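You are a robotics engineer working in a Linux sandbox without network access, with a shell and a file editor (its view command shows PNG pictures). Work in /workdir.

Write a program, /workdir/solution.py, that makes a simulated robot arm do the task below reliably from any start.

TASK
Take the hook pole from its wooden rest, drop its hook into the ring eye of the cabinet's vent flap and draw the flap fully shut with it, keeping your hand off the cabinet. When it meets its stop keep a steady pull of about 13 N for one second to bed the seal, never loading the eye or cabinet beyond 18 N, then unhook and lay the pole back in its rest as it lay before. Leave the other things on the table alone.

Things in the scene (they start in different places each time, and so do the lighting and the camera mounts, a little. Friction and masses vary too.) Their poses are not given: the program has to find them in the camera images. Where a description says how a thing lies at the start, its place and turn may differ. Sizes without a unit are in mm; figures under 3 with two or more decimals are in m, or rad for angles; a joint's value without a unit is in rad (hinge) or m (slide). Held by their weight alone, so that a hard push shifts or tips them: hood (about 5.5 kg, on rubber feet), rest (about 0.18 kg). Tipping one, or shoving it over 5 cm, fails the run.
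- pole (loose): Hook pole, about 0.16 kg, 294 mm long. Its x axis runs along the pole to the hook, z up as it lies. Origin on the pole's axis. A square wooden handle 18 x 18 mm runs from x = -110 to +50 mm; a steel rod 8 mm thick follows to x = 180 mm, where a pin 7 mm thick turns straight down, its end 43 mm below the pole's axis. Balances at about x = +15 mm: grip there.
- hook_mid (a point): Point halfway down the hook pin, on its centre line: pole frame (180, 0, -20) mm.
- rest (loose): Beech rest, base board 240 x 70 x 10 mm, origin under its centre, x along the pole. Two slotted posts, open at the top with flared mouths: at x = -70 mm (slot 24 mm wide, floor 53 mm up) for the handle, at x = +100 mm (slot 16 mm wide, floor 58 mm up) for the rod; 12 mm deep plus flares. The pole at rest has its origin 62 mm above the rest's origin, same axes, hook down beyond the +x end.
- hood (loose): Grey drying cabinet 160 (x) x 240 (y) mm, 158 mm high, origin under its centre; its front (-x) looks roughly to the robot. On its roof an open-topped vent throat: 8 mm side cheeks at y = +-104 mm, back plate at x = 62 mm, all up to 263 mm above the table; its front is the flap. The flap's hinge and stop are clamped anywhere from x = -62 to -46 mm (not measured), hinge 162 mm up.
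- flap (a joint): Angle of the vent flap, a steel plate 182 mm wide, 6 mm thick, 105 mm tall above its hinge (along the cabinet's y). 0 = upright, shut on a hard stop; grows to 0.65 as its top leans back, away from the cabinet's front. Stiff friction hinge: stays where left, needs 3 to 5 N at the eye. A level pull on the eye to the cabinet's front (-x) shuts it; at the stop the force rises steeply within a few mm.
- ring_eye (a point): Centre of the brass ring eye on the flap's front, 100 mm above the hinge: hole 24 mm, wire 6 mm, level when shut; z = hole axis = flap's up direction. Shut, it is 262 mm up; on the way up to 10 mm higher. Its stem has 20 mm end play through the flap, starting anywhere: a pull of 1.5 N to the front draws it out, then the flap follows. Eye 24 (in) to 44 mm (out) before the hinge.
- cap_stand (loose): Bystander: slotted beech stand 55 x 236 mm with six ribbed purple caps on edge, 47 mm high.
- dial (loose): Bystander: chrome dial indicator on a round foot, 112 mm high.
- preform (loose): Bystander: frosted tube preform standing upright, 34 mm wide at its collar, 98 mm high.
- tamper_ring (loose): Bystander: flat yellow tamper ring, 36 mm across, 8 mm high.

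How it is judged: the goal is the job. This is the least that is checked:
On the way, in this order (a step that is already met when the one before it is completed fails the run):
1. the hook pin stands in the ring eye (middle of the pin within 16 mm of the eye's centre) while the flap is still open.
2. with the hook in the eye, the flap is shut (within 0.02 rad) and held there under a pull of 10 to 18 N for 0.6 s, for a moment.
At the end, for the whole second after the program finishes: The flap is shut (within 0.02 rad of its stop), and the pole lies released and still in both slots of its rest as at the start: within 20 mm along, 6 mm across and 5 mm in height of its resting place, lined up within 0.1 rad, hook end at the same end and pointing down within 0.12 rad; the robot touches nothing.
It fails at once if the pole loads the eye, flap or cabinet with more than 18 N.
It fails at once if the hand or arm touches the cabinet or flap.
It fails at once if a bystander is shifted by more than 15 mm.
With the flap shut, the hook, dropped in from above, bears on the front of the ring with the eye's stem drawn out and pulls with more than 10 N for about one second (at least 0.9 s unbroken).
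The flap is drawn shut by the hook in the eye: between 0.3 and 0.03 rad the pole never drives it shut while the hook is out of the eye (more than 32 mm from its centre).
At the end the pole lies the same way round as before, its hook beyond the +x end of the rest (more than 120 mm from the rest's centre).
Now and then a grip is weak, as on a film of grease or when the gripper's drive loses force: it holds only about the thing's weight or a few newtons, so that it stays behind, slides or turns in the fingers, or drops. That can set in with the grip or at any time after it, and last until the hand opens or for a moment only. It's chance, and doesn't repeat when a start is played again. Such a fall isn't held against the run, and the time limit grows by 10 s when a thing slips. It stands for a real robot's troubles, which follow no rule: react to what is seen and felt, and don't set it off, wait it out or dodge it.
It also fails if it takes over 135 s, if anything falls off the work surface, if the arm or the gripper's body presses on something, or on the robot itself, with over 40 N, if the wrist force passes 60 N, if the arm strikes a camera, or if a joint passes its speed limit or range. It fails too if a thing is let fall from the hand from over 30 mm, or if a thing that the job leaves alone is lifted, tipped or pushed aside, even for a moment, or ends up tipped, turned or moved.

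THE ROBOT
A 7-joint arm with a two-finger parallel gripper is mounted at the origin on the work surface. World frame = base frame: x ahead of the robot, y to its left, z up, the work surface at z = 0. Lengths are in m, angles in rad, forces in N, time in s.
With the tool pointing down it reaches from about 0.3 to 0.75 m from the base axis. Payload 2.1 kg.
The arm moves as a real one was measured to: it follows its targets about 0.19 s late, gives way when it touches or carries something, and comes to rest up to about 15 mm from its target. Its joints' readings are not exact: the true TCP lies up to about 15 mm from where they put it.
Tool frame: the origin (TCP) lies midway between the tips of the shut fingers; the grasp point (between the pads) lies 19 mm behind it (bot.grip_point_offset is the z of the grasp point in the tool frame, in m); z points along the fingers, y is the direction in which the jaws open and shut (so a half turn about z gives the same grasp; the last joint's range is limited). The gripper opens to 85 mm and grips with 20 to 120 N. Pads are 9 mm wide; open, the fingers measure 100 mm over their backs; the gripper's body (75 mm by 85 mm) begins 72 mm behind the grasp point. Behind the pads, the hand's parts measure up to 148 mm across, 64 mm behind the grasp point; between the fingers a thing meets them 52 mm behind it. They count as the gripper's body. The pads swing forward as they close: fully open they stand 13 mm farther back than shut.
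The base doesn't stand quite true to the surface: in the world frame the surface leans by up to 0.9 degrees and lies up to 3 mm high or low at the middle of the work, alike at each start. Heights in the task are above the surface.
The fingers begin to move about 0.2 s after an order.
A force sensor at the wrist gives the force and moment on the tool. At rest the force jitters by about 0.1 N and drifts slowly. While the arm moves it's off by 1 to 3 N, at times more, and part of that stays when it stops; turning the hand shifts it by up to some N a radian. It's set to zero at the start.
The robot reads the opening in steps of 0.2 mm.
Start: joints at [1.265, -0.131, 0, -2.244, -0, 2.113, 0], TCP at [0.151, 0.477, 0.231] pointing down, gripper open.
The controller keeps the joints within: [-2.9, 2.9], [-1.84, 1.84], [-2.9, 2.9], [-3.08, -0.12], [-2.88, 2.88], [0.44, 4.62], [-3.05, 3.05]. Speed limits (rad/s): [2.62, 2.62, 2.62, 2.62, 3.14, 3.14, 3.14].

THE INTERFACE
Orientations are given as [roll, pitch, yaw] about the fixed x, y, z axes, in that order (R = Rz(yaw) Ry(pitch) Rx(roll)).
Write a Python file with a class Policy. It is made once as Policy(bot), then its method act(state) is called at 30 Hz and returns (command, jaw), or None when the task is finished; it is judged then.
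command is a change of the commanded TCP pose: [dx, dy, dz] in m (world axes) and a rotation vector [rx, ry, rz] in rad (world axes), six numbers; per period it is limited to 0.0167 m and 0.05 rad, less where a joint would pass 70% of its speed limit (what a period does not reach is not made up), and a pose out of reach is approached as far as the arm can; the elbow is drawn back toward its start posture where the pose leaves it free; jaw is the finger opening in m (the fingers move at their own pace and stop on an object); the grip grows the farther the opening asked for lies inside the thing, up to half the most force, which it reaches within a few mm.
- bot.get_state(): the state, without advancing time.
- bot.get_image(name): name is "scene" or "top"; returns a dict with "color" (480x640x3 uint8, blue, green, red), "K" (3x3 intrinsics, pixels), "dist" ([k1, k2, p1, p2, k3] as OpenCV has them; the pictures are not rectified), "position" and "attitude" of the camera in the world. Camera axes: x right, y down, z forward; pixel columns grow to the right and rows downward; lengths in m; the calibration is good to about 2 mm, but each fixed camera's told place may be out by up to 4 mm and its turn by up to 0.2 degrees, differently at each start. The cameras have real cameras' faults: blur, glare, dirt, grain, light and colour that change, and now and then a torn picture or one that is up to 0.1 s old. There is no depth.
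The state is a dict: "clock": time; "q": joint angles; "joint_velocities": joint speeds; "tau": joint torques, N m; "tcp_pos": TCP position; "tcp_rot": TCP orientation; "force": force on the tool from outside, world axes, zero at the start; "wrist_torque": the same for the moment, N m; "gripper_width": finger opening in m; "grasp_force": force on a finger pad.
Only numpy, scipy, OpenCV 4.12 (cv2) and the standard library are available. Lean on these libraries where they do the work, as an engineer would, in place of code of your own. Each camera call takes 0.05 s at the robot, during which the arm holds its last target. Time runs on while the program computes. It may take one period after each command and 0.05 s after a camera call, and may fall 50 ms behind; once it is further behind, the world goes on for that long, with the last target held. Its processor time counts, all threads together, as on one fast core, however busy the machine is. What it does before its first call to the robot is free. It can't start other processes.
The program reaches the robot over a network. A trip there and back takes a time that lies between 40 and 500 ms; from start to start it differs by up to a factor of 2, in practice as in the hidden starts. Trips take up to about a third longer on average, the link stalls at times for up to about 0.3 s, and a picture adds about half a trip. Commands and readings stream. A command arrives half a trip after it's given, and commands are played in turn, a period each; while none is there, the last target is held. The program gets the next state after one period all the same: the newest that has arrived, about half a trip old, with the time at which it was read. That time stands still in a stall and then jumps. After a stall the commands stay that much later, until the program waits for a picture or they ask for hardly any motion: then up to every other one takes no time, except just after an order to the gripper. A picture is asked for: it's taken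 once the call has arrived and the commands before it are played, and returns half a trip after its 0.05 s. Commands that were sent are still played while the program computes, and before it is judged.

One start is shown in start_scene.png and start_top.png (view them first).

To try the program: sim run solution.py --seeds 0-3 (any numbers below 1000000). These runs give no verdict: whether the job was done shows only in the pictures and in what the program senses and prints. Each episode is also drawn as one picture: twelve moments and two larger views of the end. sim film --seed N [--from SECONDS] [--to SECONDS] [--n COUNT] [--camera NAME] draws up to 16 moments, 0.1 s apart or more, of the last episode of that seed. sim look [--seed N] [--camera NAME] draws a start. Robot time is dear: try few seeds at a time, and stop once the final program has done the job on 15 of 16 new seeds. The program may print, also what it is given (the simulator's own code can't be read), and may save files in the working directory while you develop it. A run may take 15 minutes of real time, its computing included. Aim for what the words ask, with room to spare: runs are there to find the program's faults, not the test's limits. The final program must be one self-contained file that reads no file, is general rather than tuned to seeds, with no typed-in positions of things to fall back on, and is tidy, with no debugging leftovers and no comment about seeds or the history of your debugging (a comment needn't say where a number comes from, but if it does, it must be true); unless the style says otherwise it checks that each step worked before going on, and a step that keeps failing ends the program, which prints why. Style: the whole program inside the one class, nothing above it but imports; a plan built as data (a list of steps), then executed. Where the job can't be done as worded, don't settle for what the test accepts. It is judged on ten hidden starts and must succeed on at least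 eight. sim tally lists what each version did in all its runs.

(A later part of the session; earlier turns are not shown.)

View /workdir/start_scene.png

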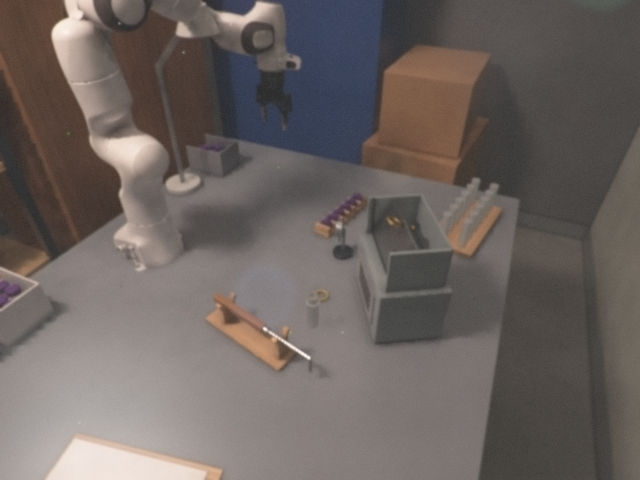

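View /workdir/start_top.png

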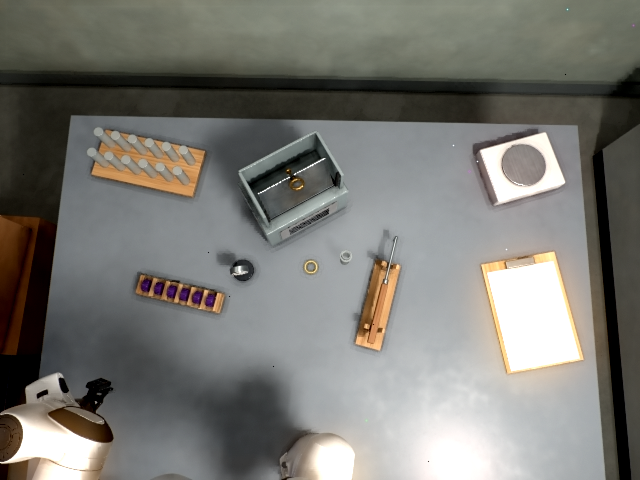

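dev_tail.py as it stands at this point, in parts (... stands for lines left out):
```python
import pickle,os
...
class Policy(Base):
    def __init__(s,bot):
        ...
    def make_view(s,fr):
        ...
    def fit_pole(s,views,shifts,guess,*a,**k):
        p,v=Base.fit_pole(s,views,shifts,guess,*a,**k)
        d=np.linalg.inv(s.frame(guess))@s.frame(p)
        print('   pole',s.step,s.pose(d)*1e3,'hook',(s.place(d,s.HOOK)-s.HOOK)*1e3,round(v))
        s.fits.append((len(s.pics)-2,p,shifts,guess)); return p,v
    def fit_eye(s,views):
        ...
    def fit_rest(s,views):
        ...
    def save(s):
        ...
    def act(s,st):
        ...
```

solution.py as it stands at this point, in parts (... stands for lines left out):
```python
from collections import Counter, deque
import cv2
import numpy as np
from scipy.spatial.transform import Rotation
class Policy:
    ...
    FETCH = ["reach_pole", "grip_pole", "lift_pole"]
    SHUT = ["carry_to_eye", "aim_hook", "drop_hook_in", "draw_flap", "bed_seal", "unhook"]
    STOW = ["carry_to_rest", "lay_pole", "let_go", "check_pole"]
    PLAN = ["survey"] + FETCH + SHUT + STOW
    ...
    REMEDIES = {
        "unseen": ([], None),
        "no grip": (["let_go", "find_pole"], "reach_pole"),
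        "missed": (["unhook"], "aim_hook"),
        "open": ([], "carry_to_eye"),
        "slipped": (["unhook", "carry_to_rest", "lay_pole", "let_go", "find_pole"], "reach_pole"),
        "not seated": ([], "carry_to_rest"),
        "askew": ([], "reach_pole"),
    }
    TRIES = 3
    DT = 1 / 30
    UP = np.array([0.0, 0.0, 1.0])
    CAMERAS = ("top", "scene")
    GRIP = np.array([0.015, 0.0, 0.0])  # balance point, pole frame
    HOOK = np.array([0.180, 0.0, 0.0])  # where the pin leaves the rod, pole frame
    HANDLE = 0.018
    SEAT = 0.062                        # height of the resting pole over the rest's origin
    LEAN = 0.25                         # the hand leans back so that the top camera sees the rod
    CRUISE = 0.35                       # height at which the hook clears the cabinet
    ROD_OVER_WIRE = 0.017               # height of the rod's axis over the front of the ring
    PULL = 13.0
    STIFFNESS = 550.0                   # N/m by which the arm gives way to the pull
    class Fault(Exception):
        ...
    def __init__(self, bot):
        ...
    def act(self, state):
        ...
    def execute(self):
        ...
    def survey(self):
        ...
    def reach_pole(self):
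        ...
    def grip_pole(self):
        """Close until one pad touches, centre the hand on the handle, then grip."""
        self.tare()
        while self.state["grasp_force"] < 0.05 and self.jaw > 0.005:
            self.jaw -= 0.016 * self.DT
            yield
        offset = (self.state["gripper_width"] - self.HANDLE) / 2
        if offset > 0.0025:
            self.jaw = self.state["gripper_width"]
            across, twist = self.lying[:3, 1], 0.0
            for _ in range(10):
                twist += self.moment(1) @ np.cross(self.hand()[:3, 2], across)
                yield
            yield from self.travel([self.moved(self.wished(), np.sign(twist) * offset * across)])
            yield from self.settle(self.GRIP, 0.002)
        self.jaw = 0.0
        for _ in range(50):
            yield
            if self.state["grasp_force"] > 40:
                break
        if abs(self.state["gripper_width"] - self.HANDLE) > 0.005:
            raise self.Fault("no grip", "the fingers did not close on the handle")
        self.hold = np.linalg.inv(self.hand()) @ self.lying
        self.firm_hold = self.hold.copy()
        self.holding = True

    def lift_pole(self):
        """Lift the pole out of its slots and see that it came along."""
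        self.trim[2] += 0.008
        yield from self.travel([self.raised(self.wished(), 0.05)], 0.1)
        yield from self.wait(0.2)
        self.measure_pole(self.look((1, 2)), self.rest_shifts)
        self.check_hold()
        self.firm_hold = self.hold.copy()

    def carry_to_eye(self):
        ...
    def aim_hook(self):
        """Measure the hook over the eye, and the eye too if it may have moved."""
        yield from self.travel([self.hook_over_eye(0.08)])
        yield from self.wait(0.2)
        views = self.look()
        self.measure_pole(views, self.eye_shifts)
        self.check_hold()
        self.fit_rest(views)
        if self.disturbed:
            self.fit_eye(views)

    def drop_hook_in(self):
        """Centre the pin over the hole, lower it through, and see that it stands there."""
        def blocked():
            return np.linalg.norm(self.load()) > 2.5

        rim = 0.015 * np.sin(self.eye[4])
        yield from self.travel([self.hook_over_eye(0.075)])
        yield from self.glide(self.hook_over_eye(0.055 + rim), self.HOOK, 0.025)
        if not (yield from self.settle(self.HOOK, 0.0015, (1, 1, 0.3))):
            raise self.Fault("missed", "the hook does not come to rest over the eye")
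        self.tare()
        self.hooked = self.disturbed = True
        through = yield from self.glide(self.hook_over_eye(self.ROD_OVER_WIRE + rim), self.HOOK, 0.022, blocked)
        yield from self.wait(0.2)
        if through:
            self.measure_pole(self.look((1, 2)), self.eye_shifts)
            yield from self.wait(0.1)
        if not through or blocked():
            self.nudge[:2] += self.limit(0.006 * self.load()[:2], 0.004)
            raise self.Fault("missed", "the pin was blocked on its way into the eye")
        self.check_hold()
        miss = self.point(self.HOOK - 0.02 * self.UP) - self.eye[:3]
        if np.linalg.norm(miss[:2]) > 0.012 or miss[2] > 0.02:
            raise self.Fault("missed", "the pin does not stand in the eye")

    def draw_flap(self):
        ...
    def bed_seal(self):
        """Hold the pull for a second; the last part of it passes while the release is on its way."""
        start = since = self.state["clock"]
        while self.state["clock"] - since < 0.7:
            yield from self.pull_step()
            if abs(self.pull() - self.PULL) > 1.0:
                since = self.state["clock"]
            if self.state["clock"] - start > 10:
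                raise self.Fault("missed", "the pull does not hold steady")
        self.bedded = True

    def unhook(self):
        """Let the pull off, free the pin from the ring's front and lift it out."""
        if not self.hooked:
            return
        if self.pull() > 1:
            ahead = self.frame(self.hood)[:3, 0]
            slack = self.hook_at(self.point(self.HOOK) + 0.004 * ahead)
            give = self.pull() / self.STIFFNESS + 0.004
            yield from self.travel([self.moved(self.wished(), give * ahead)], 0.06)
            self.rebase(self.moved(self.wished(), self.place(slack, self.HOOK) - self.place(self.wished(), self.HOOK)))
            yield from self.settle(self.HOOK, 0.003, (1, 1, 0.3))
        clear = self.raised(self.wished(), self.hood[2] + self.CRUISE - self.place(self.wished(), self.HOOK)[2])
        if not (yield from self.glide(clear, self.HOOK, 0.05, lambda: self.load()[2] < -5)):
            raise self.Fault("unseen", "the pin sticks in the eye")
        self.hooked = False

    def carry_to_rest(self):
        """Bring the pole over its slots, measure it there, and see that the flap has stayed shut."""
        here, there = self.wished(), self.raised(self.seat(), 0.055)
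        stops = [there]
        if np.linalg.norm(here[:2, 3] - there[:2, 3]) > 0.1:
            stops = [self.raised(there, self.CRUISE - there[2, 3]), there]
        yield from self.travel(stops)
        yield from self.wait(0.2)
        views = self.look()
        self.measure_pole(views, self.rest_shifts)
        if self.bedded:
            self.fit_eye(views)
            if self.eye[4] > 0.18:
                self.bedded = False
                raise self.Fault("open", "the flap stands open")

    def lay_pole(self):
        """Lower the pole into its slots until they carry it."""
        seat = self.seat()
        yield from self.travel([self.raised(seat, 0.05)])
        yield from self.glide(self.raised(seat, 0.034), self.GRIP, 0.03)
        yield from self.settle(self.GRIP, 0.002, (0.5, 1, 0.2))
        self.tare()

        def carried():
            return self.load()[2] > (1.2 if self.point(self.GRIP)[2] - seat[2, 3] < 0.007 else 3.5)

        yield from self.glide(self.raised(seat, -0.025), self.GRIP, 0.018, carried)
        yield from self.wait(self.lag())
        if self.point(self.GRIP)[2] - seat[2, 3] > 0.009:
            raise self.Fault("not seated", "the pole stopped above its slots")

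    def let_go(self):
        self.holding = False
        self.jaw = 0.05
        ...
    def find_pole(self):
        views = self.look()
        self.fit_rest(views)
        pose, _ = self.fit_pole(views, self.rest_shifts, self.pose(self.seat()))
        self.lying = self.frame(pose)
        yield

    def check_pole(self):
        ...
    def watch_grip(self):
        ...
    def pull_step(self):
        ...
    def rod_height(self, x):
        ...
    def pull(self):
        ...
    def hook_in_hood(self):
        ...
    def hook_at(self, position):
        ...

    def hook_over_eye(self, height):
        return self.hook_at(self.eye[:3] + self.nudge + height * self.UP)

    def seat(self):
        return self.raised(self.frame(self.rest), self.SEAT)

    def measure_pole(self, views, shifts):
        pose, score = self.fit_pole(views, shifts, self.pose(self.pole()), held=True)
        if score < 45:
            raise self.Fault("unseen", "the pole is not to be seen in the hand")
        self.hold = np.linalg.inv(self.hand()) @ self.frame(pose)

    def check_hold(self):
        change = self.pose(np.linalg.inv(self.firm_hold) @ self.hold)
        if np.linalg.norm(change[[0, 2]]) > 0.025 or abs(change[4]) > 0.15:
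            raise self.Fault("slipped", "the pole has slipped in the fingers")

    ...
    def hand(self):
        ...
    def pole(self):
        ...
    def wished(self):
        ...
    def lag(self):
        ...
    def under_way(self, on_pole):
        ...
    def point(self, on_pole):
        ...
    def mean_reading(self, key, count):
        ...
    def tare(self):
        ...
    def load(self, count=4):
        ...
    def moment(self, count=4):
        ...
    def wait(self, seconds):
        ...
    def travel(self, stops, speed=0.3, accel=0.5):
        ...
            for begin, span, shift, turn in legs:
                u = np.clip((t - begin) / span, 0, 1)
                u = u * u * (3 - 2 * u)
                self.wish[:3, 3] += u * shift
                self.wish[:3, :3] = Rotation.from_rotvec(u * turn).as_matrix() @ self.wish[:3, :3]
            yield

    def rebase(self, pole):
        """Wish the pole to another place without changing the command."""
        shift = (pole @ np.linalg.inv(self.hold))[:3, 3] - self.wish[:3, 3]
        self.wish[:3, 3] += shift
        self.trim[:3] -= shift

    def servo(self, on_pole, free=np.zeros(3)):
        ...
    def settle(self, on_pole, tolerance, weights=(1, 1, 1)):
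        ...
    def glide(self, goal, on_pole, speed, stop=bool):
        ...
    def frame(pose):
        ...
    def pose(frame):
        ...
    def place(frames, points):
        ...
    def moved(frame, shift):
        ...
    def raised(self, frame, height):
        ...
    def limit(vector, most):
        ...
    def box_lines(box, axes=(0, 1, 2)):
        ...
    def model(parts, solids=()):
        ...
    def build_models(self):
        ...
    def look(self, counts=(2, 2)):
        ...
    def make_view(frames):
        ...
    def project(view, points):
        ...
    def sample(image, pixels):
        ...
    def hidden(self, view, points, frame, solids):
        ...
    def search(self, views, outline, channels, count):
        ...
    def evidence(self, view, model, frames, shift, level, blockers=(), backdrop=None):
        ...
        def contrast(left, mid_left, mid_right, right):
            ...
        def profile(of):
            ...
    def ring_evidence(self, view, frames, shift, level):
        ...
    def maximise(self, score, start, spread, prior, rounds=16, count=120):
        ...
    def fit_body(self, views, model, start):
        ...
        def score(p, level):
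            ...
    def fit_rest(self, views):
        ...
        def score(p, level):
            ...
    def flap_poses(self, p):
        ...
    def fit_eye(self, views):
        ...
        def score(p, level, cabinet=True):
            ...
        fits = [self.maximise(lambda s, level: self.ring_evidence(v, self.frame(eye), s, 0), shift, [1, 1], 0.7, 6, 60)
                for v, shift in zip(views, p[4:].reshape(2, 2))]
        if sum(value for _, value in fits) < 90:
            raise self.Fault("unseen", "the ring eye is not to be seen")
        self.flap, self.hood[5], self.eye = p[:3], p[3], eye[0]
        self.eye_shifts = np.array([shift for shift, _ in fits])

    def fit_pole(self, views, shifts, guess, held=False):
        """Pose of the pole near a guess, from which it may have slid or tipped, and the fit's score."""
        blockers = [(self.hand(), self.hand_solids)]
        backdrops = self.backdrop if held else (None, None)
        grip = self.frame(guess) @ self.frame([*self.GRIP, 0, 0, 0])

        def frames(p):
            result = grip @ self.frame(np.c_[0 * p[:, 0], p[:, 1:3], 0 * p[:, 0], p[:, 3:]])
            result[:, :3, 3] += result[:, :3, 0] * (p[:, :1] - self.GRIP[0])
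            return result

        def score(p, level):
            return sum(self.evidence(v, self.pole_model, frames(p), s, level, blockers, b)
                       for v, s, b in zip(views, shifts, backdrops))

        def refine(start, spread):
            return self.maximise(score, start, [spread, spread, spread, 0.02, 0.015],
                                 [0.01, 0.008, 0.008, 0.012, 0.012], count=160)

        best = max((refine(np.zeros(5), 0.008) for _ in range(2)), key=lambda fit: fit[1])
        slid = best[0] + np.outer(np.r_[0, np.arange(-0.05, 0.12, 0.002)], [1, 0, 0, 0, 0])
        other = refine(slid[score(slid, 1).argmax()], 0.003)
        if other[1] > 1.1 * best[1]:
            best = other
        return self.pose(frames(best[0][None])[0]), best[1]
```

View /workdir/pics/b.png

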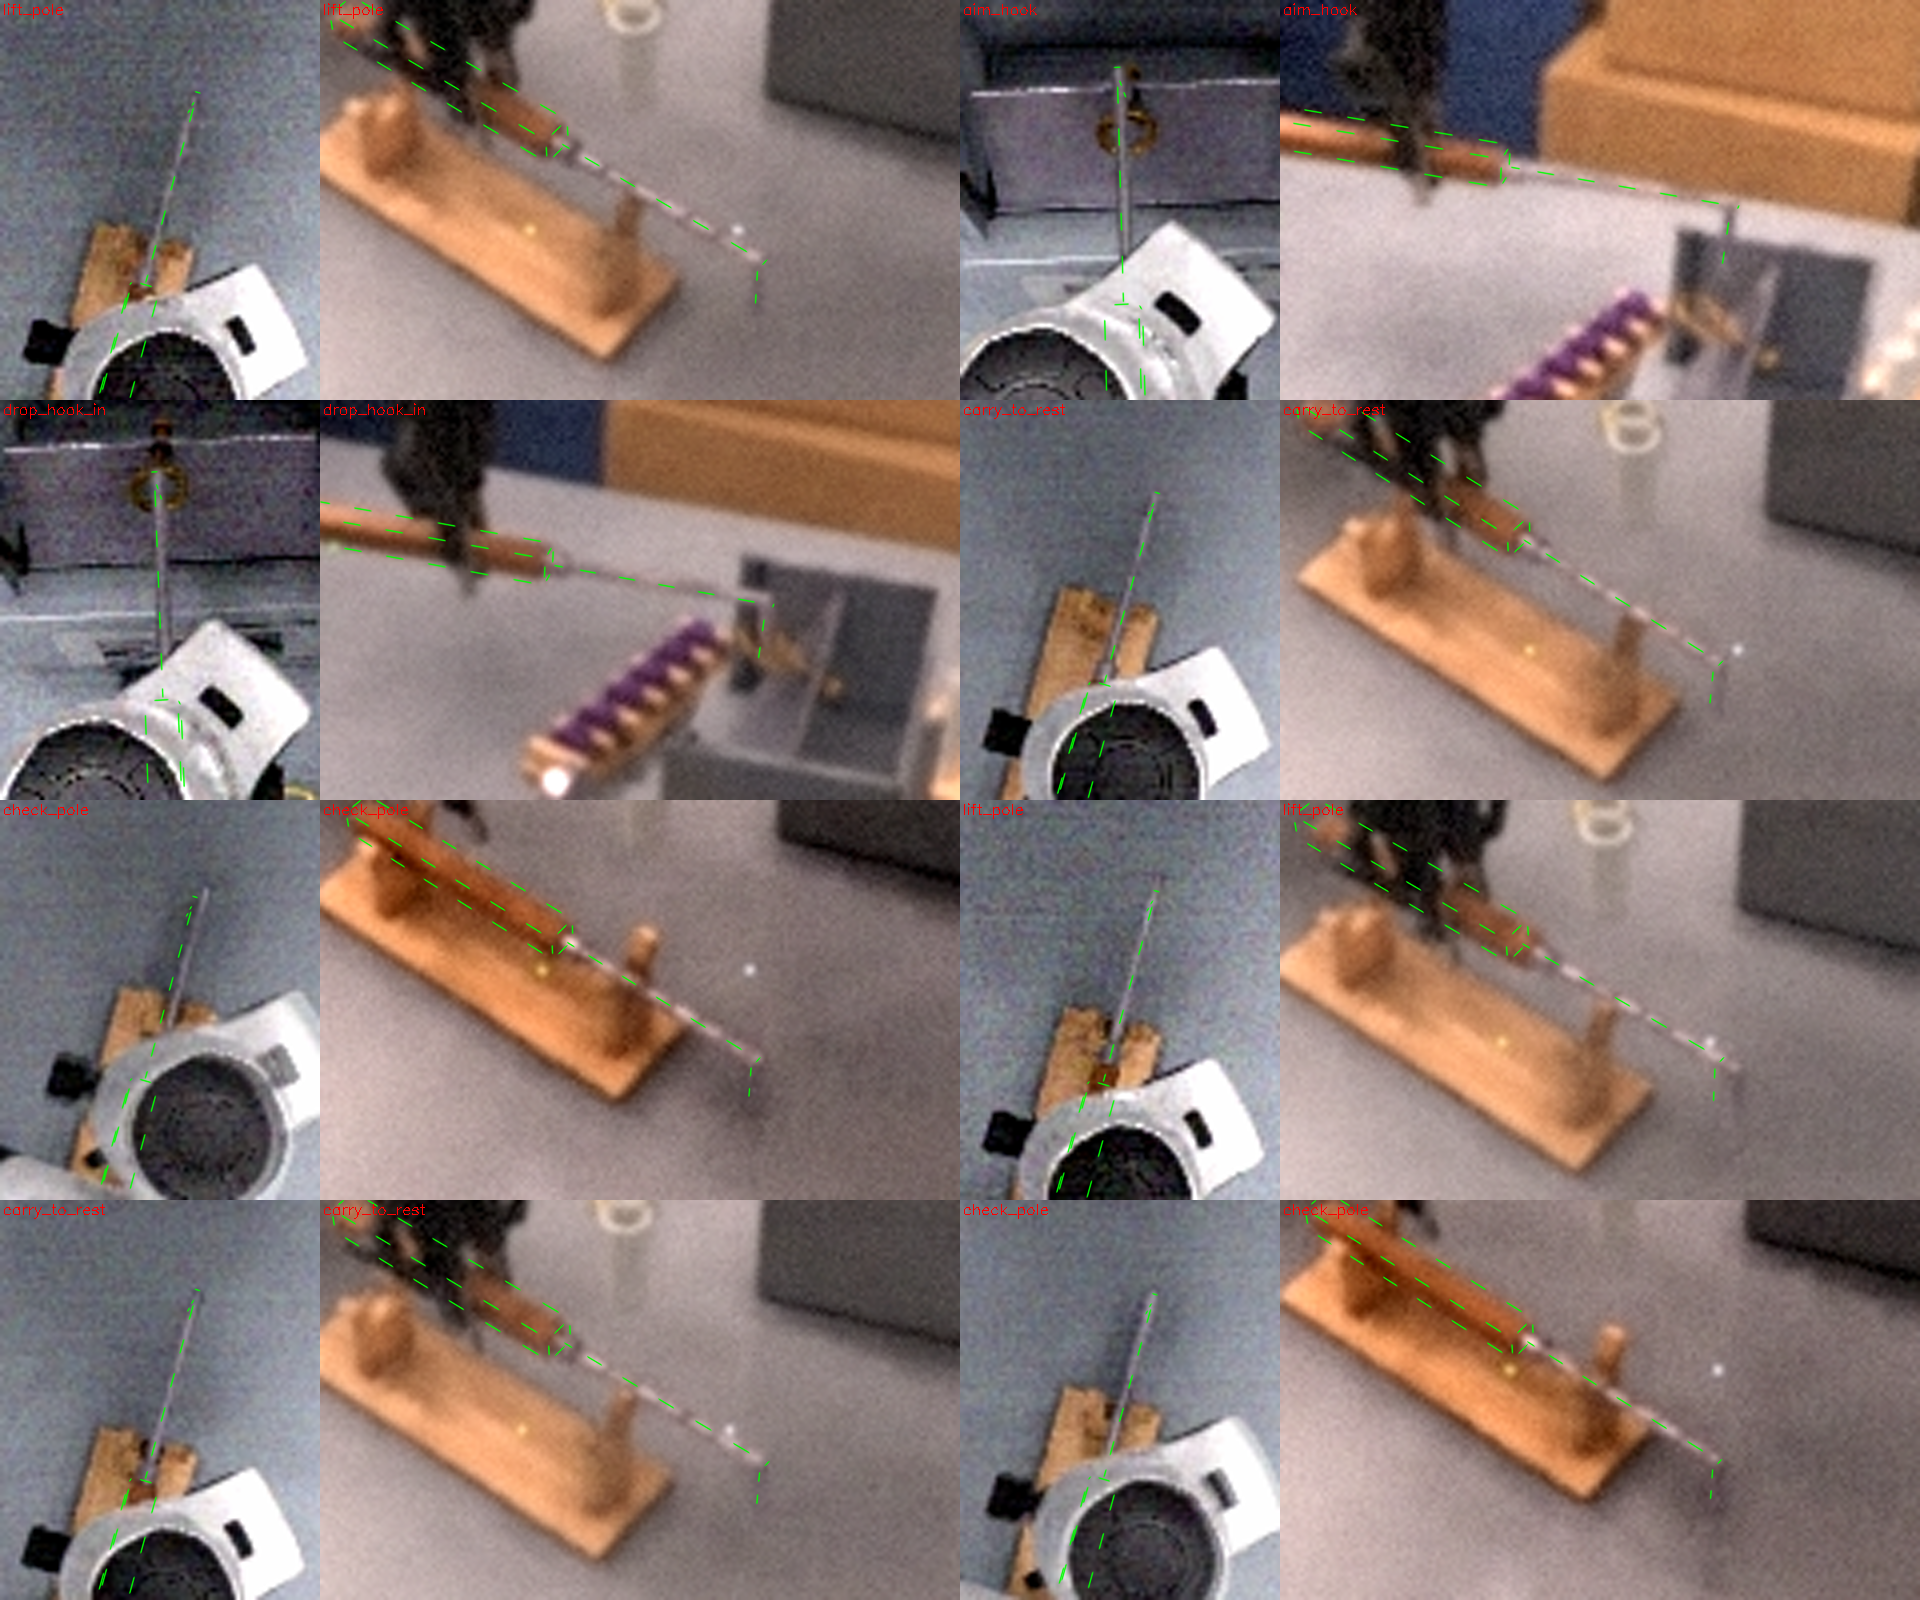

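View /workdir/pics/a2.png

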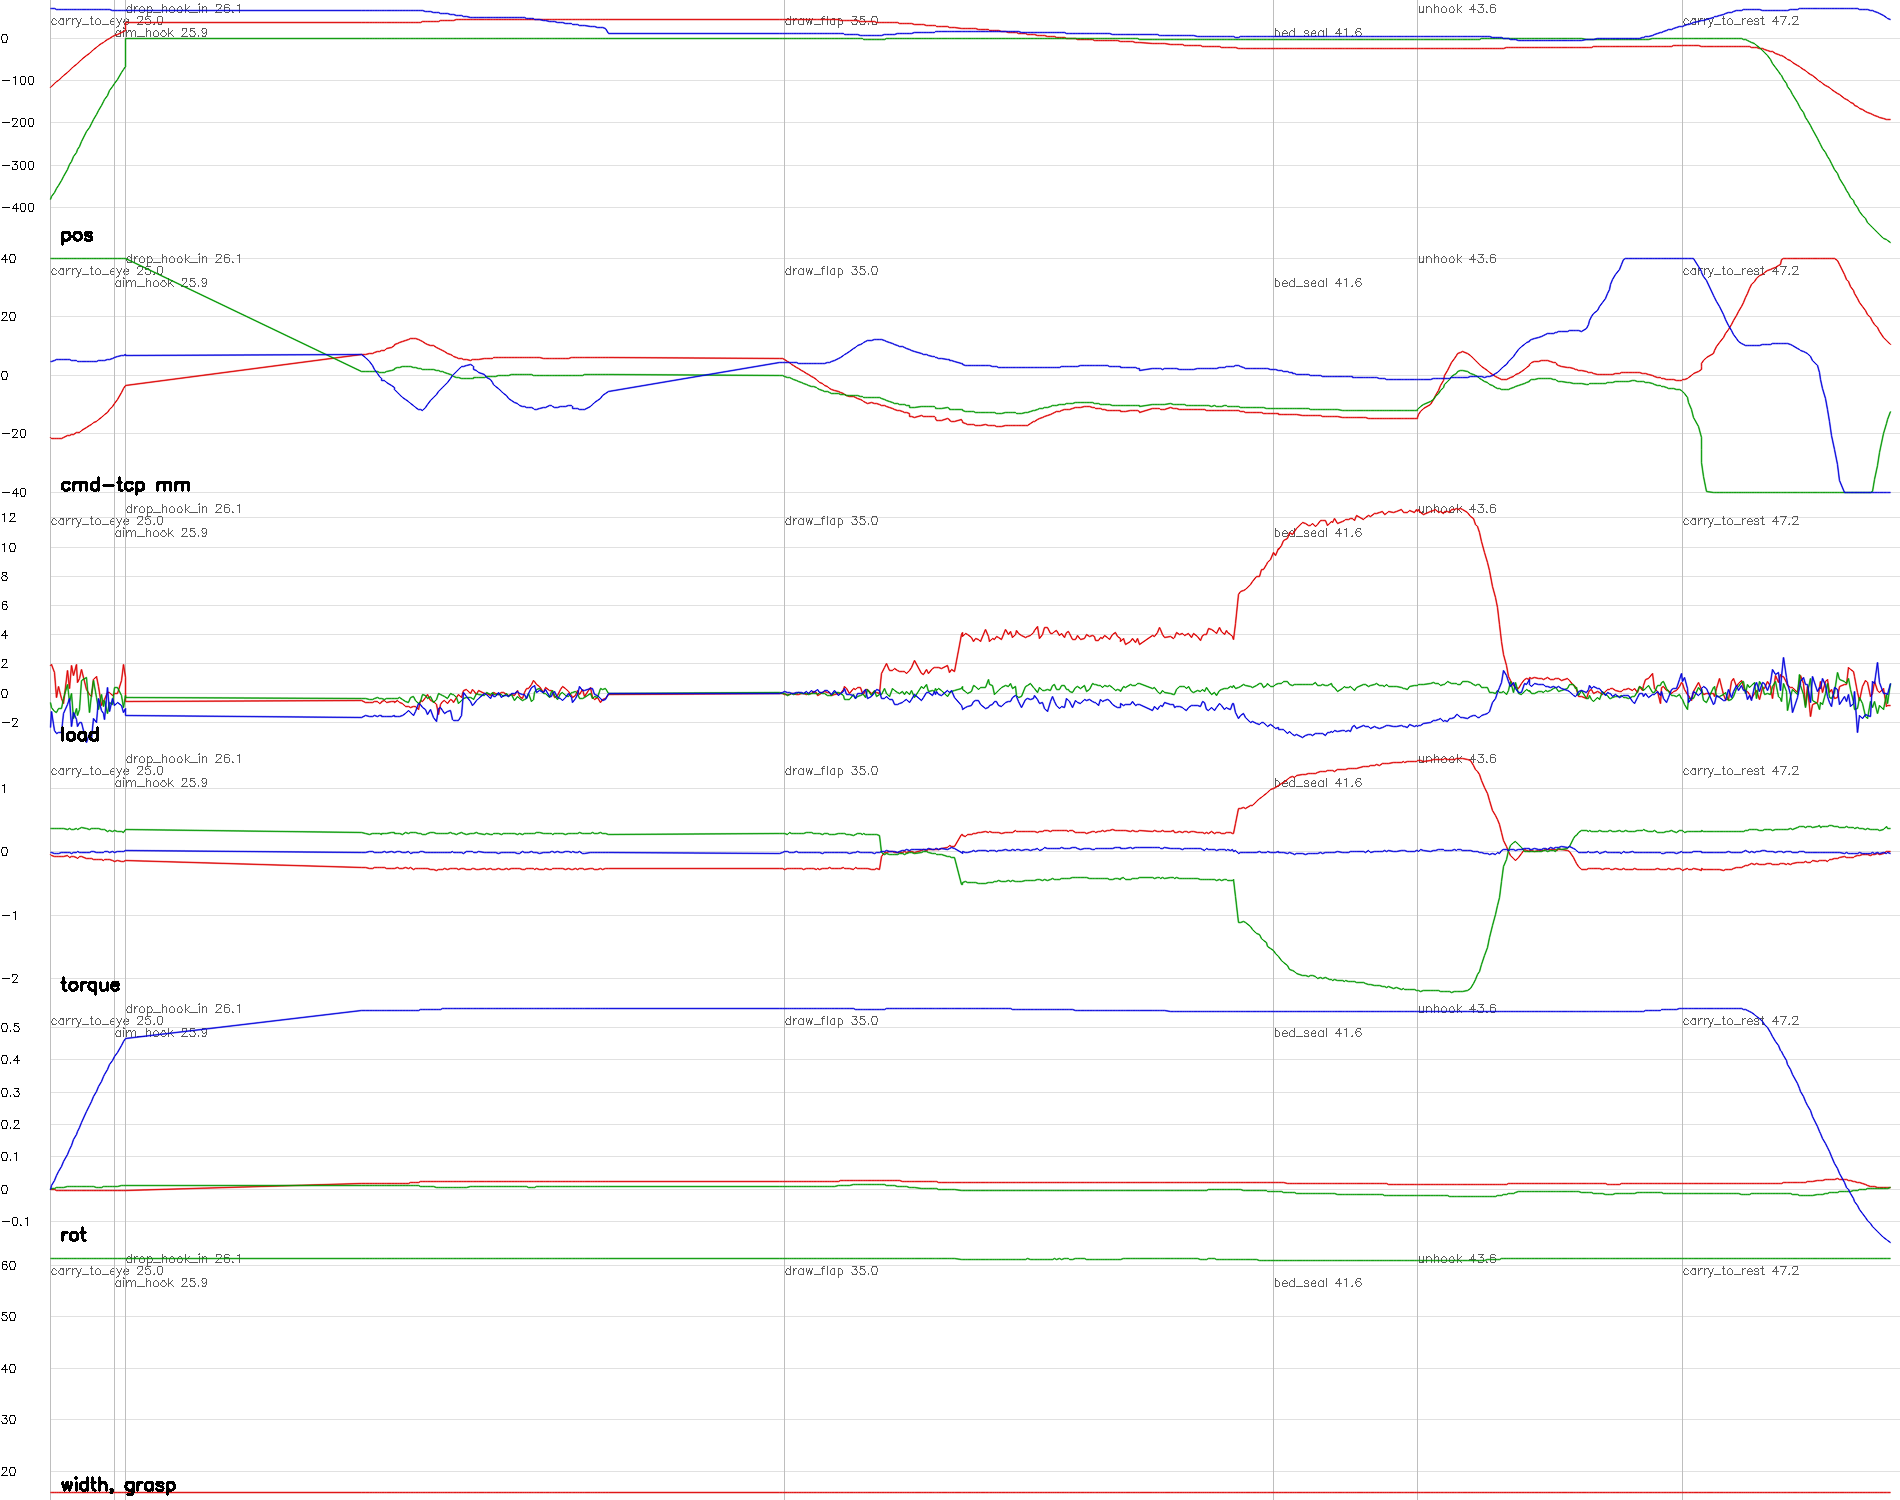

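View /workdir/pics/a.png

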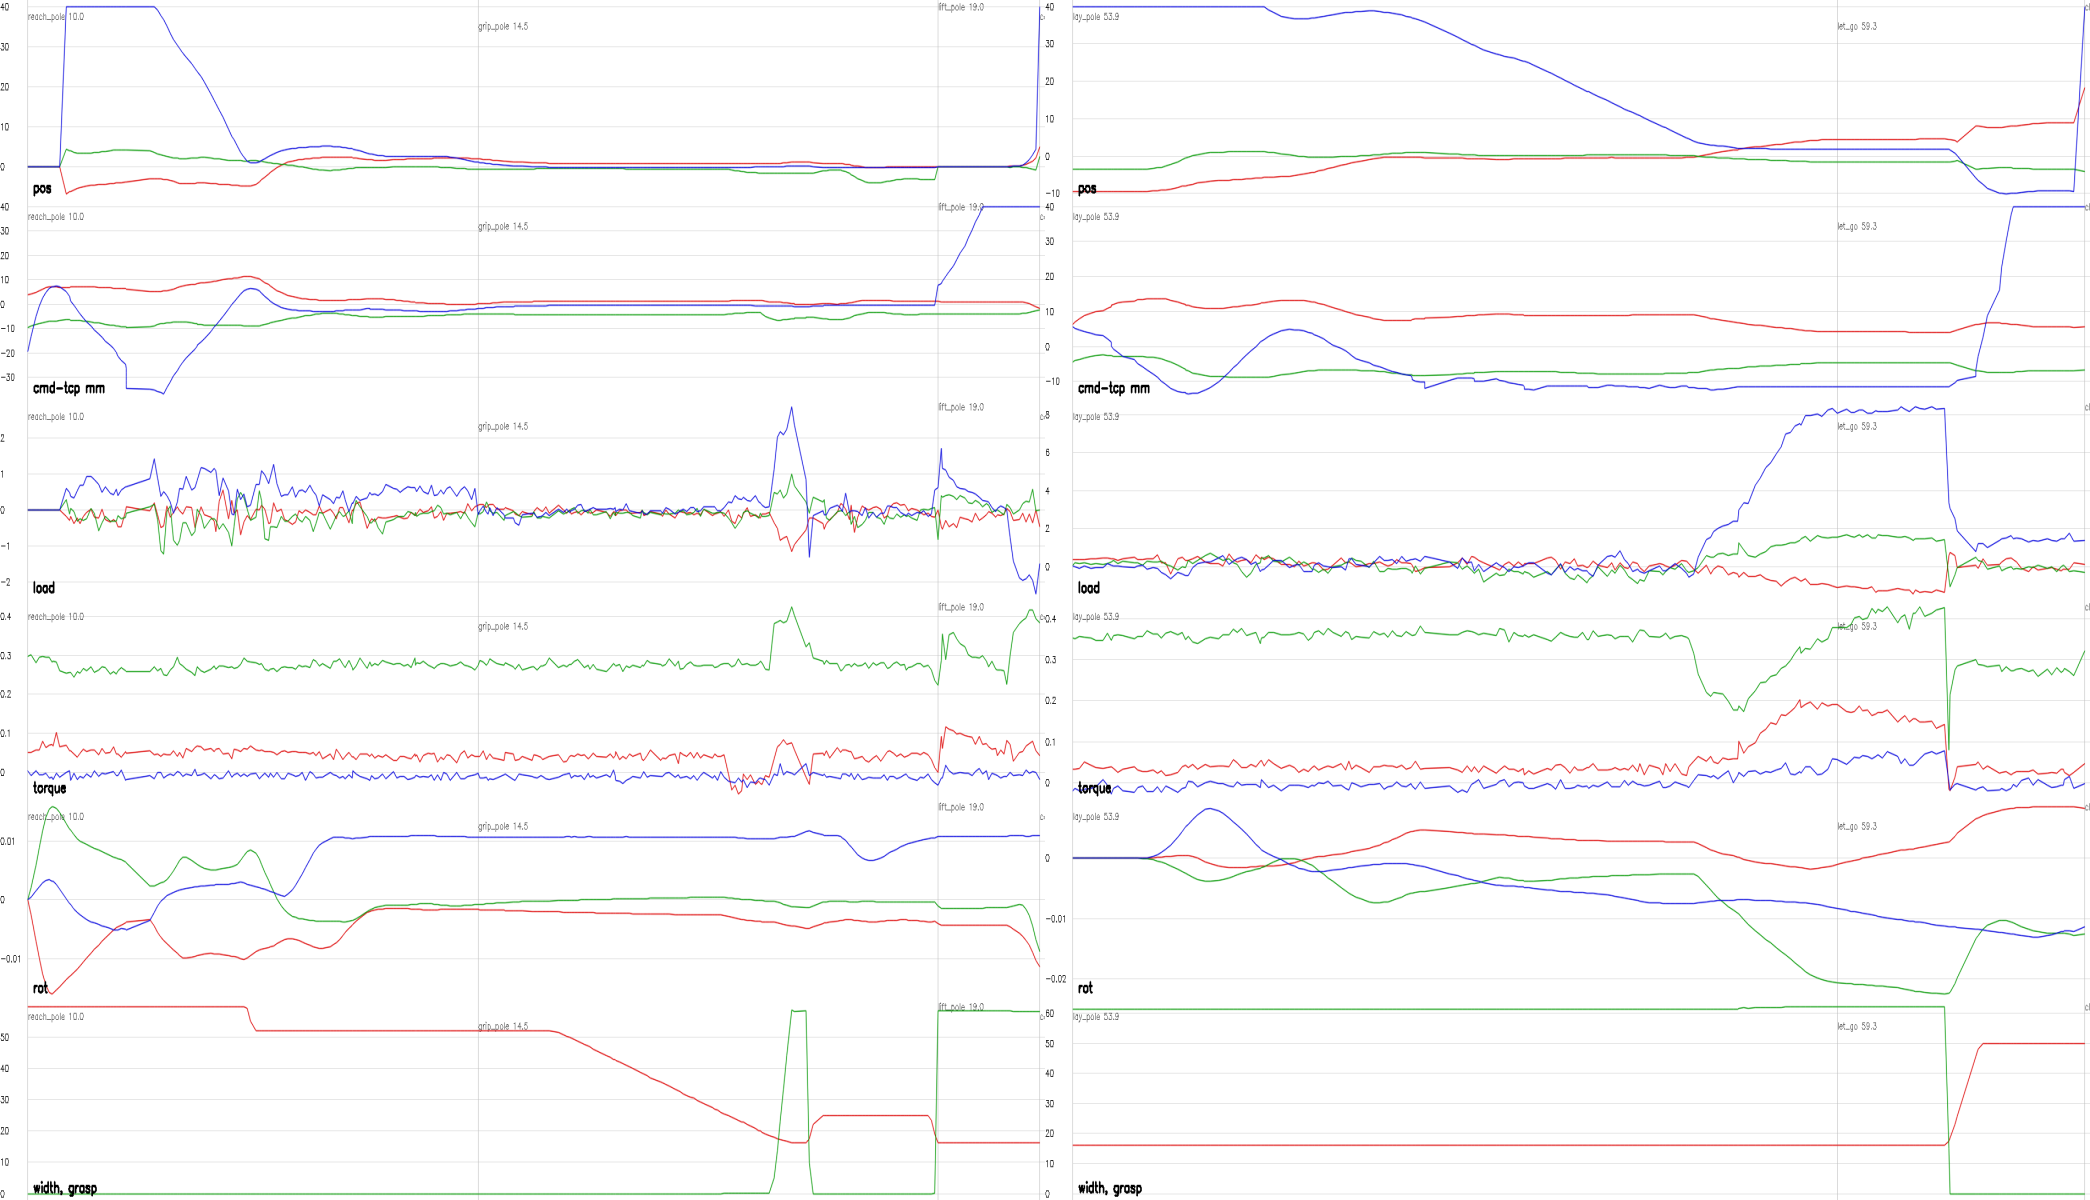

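```bash
cd /workdir; cat > ed.py <<'E'
s=open('solution.py').read()
def rep(a,b):
    global s
    assert s.count(a)==1,(s.count(a),a)
    s=s.replace(a,b)
def section(a,b,new):
    global s
    i=s.index(a); j=s.index(b,i) if b else len(s); s=s[:i]+new+s[j:]
def save(): open('solution.py','w').write(s)
E
python3 - <<'E'
from ed import *
section("        while self.state[\"grasp_force\"] < 0.05","            self.jaw = self.state",'''        while self.state["grasp_force"] < 0.05 and self.state["gripper_width"] > self.HANDLE + 0.0055:
            self.jaw = max(self.jaw - 0.016 * self.DT, self.HANDLE + 0.004)
            yield
        offset = (self.state["gripper_width"] - self.HANDLE) / 2
        if offset > 0.003:
''')
rep("        self.firm_hold = self.hold.copy()\n        self.holding = True","        self.grip_hold = self.rest_hold = self.hold\n        self.holding = True")
rep('''        self.measure_pole(self.look((1, 2)), self.rest_shifts)
        self.check_hold()
        self.firm_hold = self.hold.copy()
''','''        self.measure_pole(self.look((1, 2)), self.rest_shifts, 0.002)
        self.rest_hold = self.hold
        self.check_hold()
''')
rep("self.measure_pole(views, self.eye_shifts)","self.measure_pole(views, self.eye_shifts, 0.008)")
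rep("self.measure_pole(self.look((1, 2)), self.eye_shifts)","self.measure_pole(self.look((1, 2)), self.eye_shifts, 0.002)")
rep("self.measure_pole(views, self.rest_shifts)","self.measure_pole(views, self.rest_shifts, 0.002)\n        self.rest_hold = self.hold")
rep("np.linalg.inv(self.firm_hold)","np.linalg.inv(self.grip_hold)")
rep("def measure_pole(self, views, shifts):","def measure_pole(self, views, shifts, doubt):")
rep("self.pose(self.pole()), held=True)","self.pole(), doubt, self.backdrop)")
rep("score < 45","score < 35")
rep("        here, there = self.wished(), self.raised(self.seat(), 0.055)","        self.hold = self.rest_hold\n        here, there = self.wished(), self.raised(self.seat(), 0.055)")
rep('''        pose, _ = self.fit_pole(views, self.rest_shifts, self.pose(self.seat()))
        self.lying = self.frame(pose)
''','''        self.lying, _ = self.fit_pole(views, self.rest_shifts, self.seat(), 0.002)
''')
rep("pose, score = self.fit_pole","pole, score = self.fit_pole")
rep("np.linalg.inv(self.hand()) @ self.frame(pose)","np.linalg.inv(self.hand()) @ pole")
rep("            if self.eye[4] > 0.18:","            if self.flap[0] + 0.105 * np.sin(self.flap[1]) > self.stop + 0.012:")
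rep("        self.bedded = True\n","        self.bedded = True\n        self.stop = max(self.flap[0], self.hook_in_hood()[0] + 0.0525)\n")
section("        if self.pull() > 1:","        clear =",'''        if self.pull() > 1:
            slack = self.point(self.HOOK) + 0.006 * self.frame(self.hood)[:3, 0]
            yield from self.travel([self.moved(self.wished(), slack - self.place(self.wished(), self.HOOK))], 0.06)
            yield from self.settle(self.HOOK, 0.004, (1, 1, 0.3))
''')
section("    def rebase","    def servo","")
rep('''        yield from self.glide(self.raised(seat, -0.025), self.GRIP, 0.018, carried)
        yield from self.wait(self.lag())
''','''        if (yield from self.glide(self.raised(seat, 0.002), self.GRIP, 0.02, carried)):
            yield from self.glide(self.raised(seat, -0.025), self.GRIP, 0.007, carried)
        yield from self.wait(self.lag())
''')
section("    def fit_pole",None,'''    def fit_pole(self, views, shifts, guess, doubt, backdrops=(None, None)):
        """Frame of the pole and the fit's score: within `doubt` of a guess, unless it is plainly
        seen to have shifted, slid along or tipped."""
        blockers = [(self.hand(), self.hand_solids)]
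        grip = guess @ self.frame([*self.GRIP, 0, 0, 0])

        def frames(p):
            """Rows of p are (slide, side, height, pitch, yaw)."""
            result = grip @ self.frame(np.c_[0 * p[:, 0], p[:, 1:3], 0 * p[:, 0], p[:, 3:]])
            result[:, :3, 3] += result[:, :3, 0] * (p[:, :1] - self.GRIP[0])
            return result

        def score(p, level):
            return sum(self.evidence(v, self.pole_model, frames(p), s, level, blockers, b)
                       for v, s, b in zip(views, shifts, backdrops))

        def refine(start, reach, tip=0.012):
            return self.maximise(score, start, [reach] * 3 + [1.5 * tip, 0.015], [reach] * 3 + [tip, 0.012], 14, 150)

        def best_of(rows):
            return rows[score(rows, 1).argmax()]

        near, loose = refine(np.zeros(5), doubt), refine(np.zeros(5), 0.008)
        scatter = self.rng.uniform((-0.02, -0.01, -0.025, -1.3, 0), (0.04, 0.01, 0.012, 1.3, 0), (2000, 5))
        scatter[0] = 0
        far = max(loose, refine(best_of(scatter), 0.006, 0.05), key=lambda fit: fit[1])
        slides = np.outer(np.r_[0, np.arange(-0.06, 0.12, 0.002)], [1, 0, 0, 0, 0])
        far = max(far, refine(best_of(far[0] + slides), 0.004, 0.02), key=lambda fit: fit[1])
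        p, value = far if far[1] > 1.15 * near[1] else near
        return frames(p[None])[0], value
''')
save()
t=open('dev_tail.py').read()
t=t.replace("np.linalg.inv(s.frame(guess))@s.frame(p)","np.linalg.inv(guess)@p").replace("len(s.pics)-2,p,shifts","len(s.pics)-2,s.pose(p),shifts")
open('dev_tail.py','w').write(t)
E
cat solution.py dev_tail.py > dev.py; time sim run dev.py --seeds 10-21 > out.txt; grep -v "drawn\|peaks\|printed\|survey 0" out.txt
```

```text
seed 10: ran (59.4 s, 3.05 s of it while the program computed)
    key 39483
       eye [695.2  79.3 261.8   0.  516.3 224.4] [-54.9 516.3  29.7]
       pole lift_pole [ 0.7  1.2  0.5 -0.   1.7  1.8] hook [0.7 1.5 0.2] 101
       pole aim_hook [ -1.5  -5.7  -6.1   0.   -0.7 -11. ] hook [-1.5 -7.7 -6. ] 133
       pole drop_hook_in [ 0.5 -0.4  0.5 -0.  -5.8 -4.4] hook [ 0.5 -1.2  1.5] 125
       pole carry_to_rest [ 0.7 -3.6 -2.4  0.   5.6  5.1] hook [ 0.7 -2.7 -3.4] 108
       eye [629.3  63.8 261.7   0.   36.  229.4] [-58.7  36.   44. ]
       pole check_pole [-0.3  3.3  0.5  0.   3.6  3.4] hook [-0.3  3.9 -0.2] 134
    Done: the flap is shut and bedded, and the pole is back in its rest.
       lag 0.41 min grasp 58.3987210637995
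       peak 12.8 [12.8 -0.2 -0.4] at [-109.4   -1.   282.3] t>10 3.30 t>12 1.38
seed 11: ran (59.53 s, 3.11 s of it while the program computed)
    key 55395
       eye [ 582.   197.3  272.3   -0.   400.7 -210.8] [-65.9 400.7  41.9]
       pole lift_pole [-2.2 -1.3 -0.3  0.  -4.2  7.3] hook [-2.2  0.1  0.4] 100
       pole aim_hook [  4.2  -4.2   0.2   0.    7.5 -11.2] hook [ 4.2 -6.2 -1.1] 150
       pole drop_hook_in [-0.   0.   0.3  0.   7.7 -8.1] hook [-0.  -1.4 -1. ] 118
       pole carry_to_rest [-0.4  1.6  0.9  0.   0.1 -2.5] hook [-0.4  1.2  0.9] 68
       eye [ 545.3  204.3  264.5   -0.    12.2 -202.4] [-56.1  12.2  47.9]
       pole check_pole [ 0.7 -0.6 -0.3 -0.  -6.  -7.6] hook [ 0.7 -2.   0.8] 117
    Done: the flap is shut and bedded, and the pole is back in its rest.
       lag 0.5 min grasp 45.23689764131632
       peak 12.8 [12.5  2.3 -1.3] at [-116.8    0.8  282.9] t>10 3.16 t>12 1.27
seed 12: ran (66.11 s, 2.73 s of it while the program computed)
    key 41712
       eye [670.6 104.5 261.2   0.  522.1 188.5] [-58.6 522.1  32.3]
       pole lift_pole [  0.2  -0.9  -0.8   0.    3.  -10.5] hook [ 0.1 -2.8 -1.4] 119
       pole aim_hook [ 3.1  7.8 -5.5  0.   4.7 -2.3] hook [ 3.1  7.4 -6.3] 192
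       pole drop_hook_in [-2.5  0.1 -0.5 -0.   4.5 -2.3] hook [-2.5 -0.4 -1.4] 188
       pole carry_to_rest [-0.1  1.   0.1  0.   3.4 -5. ] hook [-0.1  0.1 -0.5] 117
       eye [607.6  92.1 257.3   0.  -28.7 192. ] [-59.8 -28.7  38.3]
       pole check_pole [  0.8   0.    0.8   0.    1.2 -10.1] hook [ 0.8 -1.8  0.6] 120
    Done: the flap is shut and bedded, and the pole is back in its rest.
       lag 0.7 min grasp 10.486164093017578
       peak 13.0 [12.8 -0.4 -2. ] at [-112.9   -1.1  283. ] t>10 3.34 t>12 1.56
seed 13: ran (62.37 s, 3.09 s of it while the program computed)
    key 72858
       eye [690.8  56.8 269.   -0.  451.9 -81. ] [-61.  451.9  39.7]
       pole lift_pole [ 1.8  0.   1.1 -0.  -3.6 11.3] hook [1.7 2.1 1.8] 128
       pole aim_hook [ 0.3 -3.7 -6.1  0.   0.4  3.4] hook [ 0.3 -3.1 -6.2] 174
       pole drop_hook_in [-0.5 -1.3 -0.6  0.   0.5 -4.4] hook [-0.5 -2.1 -0.7] 167
       pole carry_to_rest [-0.5  0.1 -0.9  0.   1.4  1.4] hook [-0.5  0.4 -1.1] 132
       eye [637.8  61.1 261.9  -0.    3.4 -81.2] [-62.4   3.4  44.2]
       pole check_pole [  1.6   0.1   0.4   0.    1.6 -11.7] hook [ 1.6 -2.   0.1] 135
    Done: the flap is shut and bedded, and the pole is back in its rest.
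       lag 0.52 min grasp 58.31403173090919
       peak 12.6 [12.6  1.  -0.8] at [-116.9    0.3  283. ] t>10 3.50 t>12 1.53
seed 14: ran (63.26 s, 3.68 s of it while the program computed)
    key 29707
       eye [633.4 -16.8 266.7   0.  567.8 335.5] [-55.6 567.8  40.3]
       pole lift_pole [-0.2  1.8 -0.1  0.  -4.7 13.4] hook [-0.3  4.2  0.8] 115
       pole aim_hook [ 1.6 -0.2  1.7 -0.  -0.8 -7. ] hook [ 1.6 -1.5  1.8] 196
       pole drop_hook_in [-0.9  0.5 -0.1 -0.   4.7 -5.6] hook [-0.9 -0.5 -0.9] 181
       pole carry_to_rest [ 0.4  0.2  0.1  0.  -1.5 -9.3] hook [ 0.4 -1.5  0.3] 110
       eye [574.9 -37.6 262.    0.   31.8 338.8] [-61.5  31.8  39.5]
       pole check_pole [ 0.7 -2.1 -2.   0.   3.6  2.7] hook [ 0.7 -1.6 -2.6] 118
    Done: the flap is shut and bedded, and the pole is back in its rest.
       lag 0.65 min grasp 58.40472902270776
       peak 13.1 [12.9 -1.2 -1.8] at [-109.5   -0.9  282.2] t>10 2.64 t>12 1.48
seed 15: ran (58.13 s, 3.93 s of it while the program computed)
    key 79273
       eye [ 600.5  102.9  263.4   -0.   562.9 -191.4] [-56.2 562.9  32.1]
       pole lift_pole [1.4 2.4 0.7 0.  2.6 9.7] hook [1.4 4.1 0.2] 117
       pole aim_hook [ -1.6  -6.7   2.1   0.   16.2 -15.5] hook [-1.7 -9.5 -0.8] 171
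       pole drop_hook_in [ -0.5  -1.4  -0.4  -0.    3.1 -10. ] hook [-0.5 -3.2 -0.9] 153
       pole carry_to_rest [-1.2  0.9 -1.1  0.   7.8  0.5] hook [-1.3  1.  -2.5] 114
       eye [ 533.6  115.7  262.2   -0.    14.5 -188.9] [-60.   14.5  39.6]
       pole check_pole [  1.8   0.7  -0.9   0.    2.7 -10.1] hook [ 1.8 -1.2 -1.4] 128
    Done: the flap is shut and bedded, and the pole is back in its rest.
       lag 0.41 min grasp 58.46297987074081
       peak 13.6 [13.5  1.2 -1.1] at [-109.3   -1.4  283.6] t>10 1.77 t>12 1.39
seed 16: ran (65.37 s, 2.97 s of it while the program computed)
    key 41828
       eye [680.7 -19.7 256.4   0.  529.    1. ] [-56.5 529.   20.5]
       pole lift_pole [ 1.   0.  -0.5  0.  -0.6 -0. ] hook [ 1.   0.  -0.3] 100
       pole aim_hook [ 3.8  5.5 -4.3  0.   2.7 -4. ] hook [ 3.8  4.8 -4.8] 164
       pole drop_hook_in [-1.6 -0.  -0.1 -0.   4.3 -1.9] hook [-1.6 -0.4 -0.8] 162
       pole carry_to_rest [ 2.4 -1.2  1.   0.   0.1 -2.6] hook [ 2.4 -1.6  1. ] 107
       eye [606.8 -19.7 260.5  -0.   18.6  -0.5] [-55.7  18.6  43.8]
       pole check_pole [ 1.1  0.8 -0.8  0.  -3.4 -3.6] hook [ 1.1  0.2 -0.2] 130
    Done: the flap is shut and bedded, and the pole is back in its rest.
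       lag 0.68 min grasp 58.48909286073365
       peak 12.5 [12.5 -0.2 -0.3] at [-109.7   -1.1  283.1] t>10 4.61 t>12 2.31
seed 17: ran (66.2 s, 3.45 s of it while the program computed)
    key 69372
       eye [620.5   1.  264.1   0.  448.4  40.9] [-57.7 448.4  34.6]
       pole lift_pole [ 2.1 -0.8 -2.7  0.   7.2 -0.4] hook [ 2.1 -0.9 -4. ] 118
       pole aim_hook [  1.7  -4.8   2.2   0.  -15.4   5.7] hook [ 1.7 -3.8  5. ] 154
       pole drop_hook_in [ 0.5 -0.8 -0.7 -0.  -6.5 -1.8] hook [ 0.5 -1.1  0.5] 145
       pole carry_to_rest [-0.1 -0.6 -0.9  0.   4.9  0.7] hook [-0.1 -0.4 -1.7] 116
       eye [563.1  -1.3 259.6   0.   12.7  40.6] [-60.6  12.7  43.6]
       pole check_pole [ -0.6   0.5   1.3   0.  -10.6   2. ] hook [-0.6  0.9  3.2] 134
    Done: the flap is shut and bedded, and the pole is back in its rest.
       lag 0.63 min grasp 58.42899339102132
       peak 12.9 [12.8  0.2 -2.2] at [-112.    -1.2  285. ] t>10 1.92 t>12 0.92
seed 18: ran (58.16 s, 2.35 s of it while the program computed)
    key 25785
       eye [ 595.9   22.7  264.9   -0.   515.3 -566.6] [-46.3 515.3  38. ]
       pole lift_pole [-2.2 -0.7 -0.2  0.   0.2 -3.9] hook [-2.3 -1.4 -0.2] 80
       pole aim_hook [ 7.4 -7.4  1.2  0.   2.   0.5] hook [ 7.4 -7.3  0.9] 127
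       pole drop_hook_in [-0.3 -1.3 -1.9  0.  -2.2 -0.8] hook [-0.3 -1.4 -1.5] 100
       pole carry_to_rest [0.6 0.2 0.2 0.  0.5 3.7] hook [0.6 0.8 0.1] 83
       eye [ 544.8   54.7  260.3   -0.    29.7 -561.7] [-50.   29.7  43.4]
       pole check_pole [ 2.3  2.4 -1.1 -0.   5.9  4.9] hook [ 2.3  3.2 -2.2] 114
    Done: the flap is shut and bedded, and the pole is back in its rest.
       lag 0.48 min grasp 58.3904382352755
       peak 13.1 [12.9  1.7 -1.5] at [-102.    -0.5  281.5] t>10 3.31 t>12 1.67
seed 19: ran (57.04 s, 3.37 s of it while the program computed)
    key 26443
       eye [ 695.5   80.4  266.4   -0.   495.3 -600.1] [-57.  495.3  36.9]
       pole lift_pole [ 0.4  1.4  0.  -0.  -6.3  0. ] hook [0.4 1.4 1.2] 158
       pole aim_hook [ -0.2 -12.2   0.5  -0.   16.1 -10. ] hook [ -0.2 -14.   -2.4] 171
       pole drop_hook_in [ 1.7 -1.1  0.2 -0.   3.1  0.9] hook [ 1.7 -0.9 -0.3] 169
       pole carry_to_rest [ 0.5 -0.3 -0.1  0.   1.4 -0.9] hook [ 0.5 -0.5 -0.3] 159
       eye [ 645.6  114.7  263.7   -0.    71.2 -601.6] [-66.1  71.2  43.6]
       pole check_pole [  1.2  -0.1   0.4   0.   -4.2 -10.2] hook [ 1.2 -1.9  1.2] 155
    Done: the flap is shut and bedded, and the pole is back in its rest.
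       lag 0.43 min grasp 58.47690412177599
       peak 12.8 [12.7  0.9 -1. ] at [-111.9    0.5  281.1] t>10 2.98 t>12 1.22
seed 20: ran (57.72 s, 2.82 s of it while the program computed)
    key 14232
       eye [587.   58.2 263.    0.  420.9 151.7] [-57.9 420.9  29.4]
       pole lift_pole [-0.5  0.4 -0.1  0.  -1.   7. ] hook [-0.5  1.6  0.1] 121
       pole aim_hook [ 2.6 -3.2 -0.1  0.   4.2  0.5] hook [ 2.6 -3.1 -0.9] 150
       pole drop_hook_in [-1.7  1.8 -0.7  0.   1.6 -8.9] hook [-1.7  0.2 -1. ] 145
       pole carry_to_rest [-0.4  0.1 -0.3 -0.  -5.6  0.8] hook [-0.4  0.2  0.7] 113
       eye [531.4  49.7 260.7   0.   21.  152. ] [-58.6  21.   43.5]
       pole check_pole [ 1.2 -1.  -0.2 -0.  -7.3 -1. ] hook [ 1.2 -1.1  1.1] 117
    Done: the flap is shut and bedded, and the pole is back in its rest.
       lag 0.57 min grasp 58.435299396637674
       peak 13.4 [13.3 -0.1 -1.7] at [-113.8   -0.1  284.9] t>10 1.94 t>12 1.77
seed 21: ran (57.08 s, 3.36 s of it while the program computed)
    key 84825
       eye [ 619.7  154.5  271.6   -0.   495.5 -231.7] [-57.8 495.5  43.8]
       pole lift_pole [ 0.1 -0.5 -2.   0.   5.4  8. ] hook [ 0.1  1.  -3. ] 89
       pole aim_hook [ 3.4 -3.5  6.7  0.   2.8  3.6] hook [ 3.4 -2.8  6.2] 136
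       pole drop_hook_in [-2.4 -1.2 -3.5  0.  13.8  3.3] hook [-2.4 -0.6 -6. ] 122
       pole carry_to_rest [ 0.6 -0.4  0.3  0.  -1.8 -6. ] hook [ 0.5 -1.4  0.6] 90
       eye [ 573.7  165.2  265.5   -0.    70.9 -230.1] [-61.6  70.9  41.6]
       rest moved [-0.4  2.5  0.   0.   0.   2.6]
       pole check_pole [  2.7  -0.6  -0.4   0.    5.4 -14.7] hook [ 2.7 -3.3 -1.4] 109
    Done: the flap is shut and bedded, and the pole is back in its rest.
       lag 0.4 min grasp 50.13148537689176
       peak 13.0 [12.8  1.5 -1.4] at [-110.7    0.1  281.8] t>10 2.47 t>12 1.23
12 run

real	4m35.878s
user	0m0.026s
sys	0m0.013s
```

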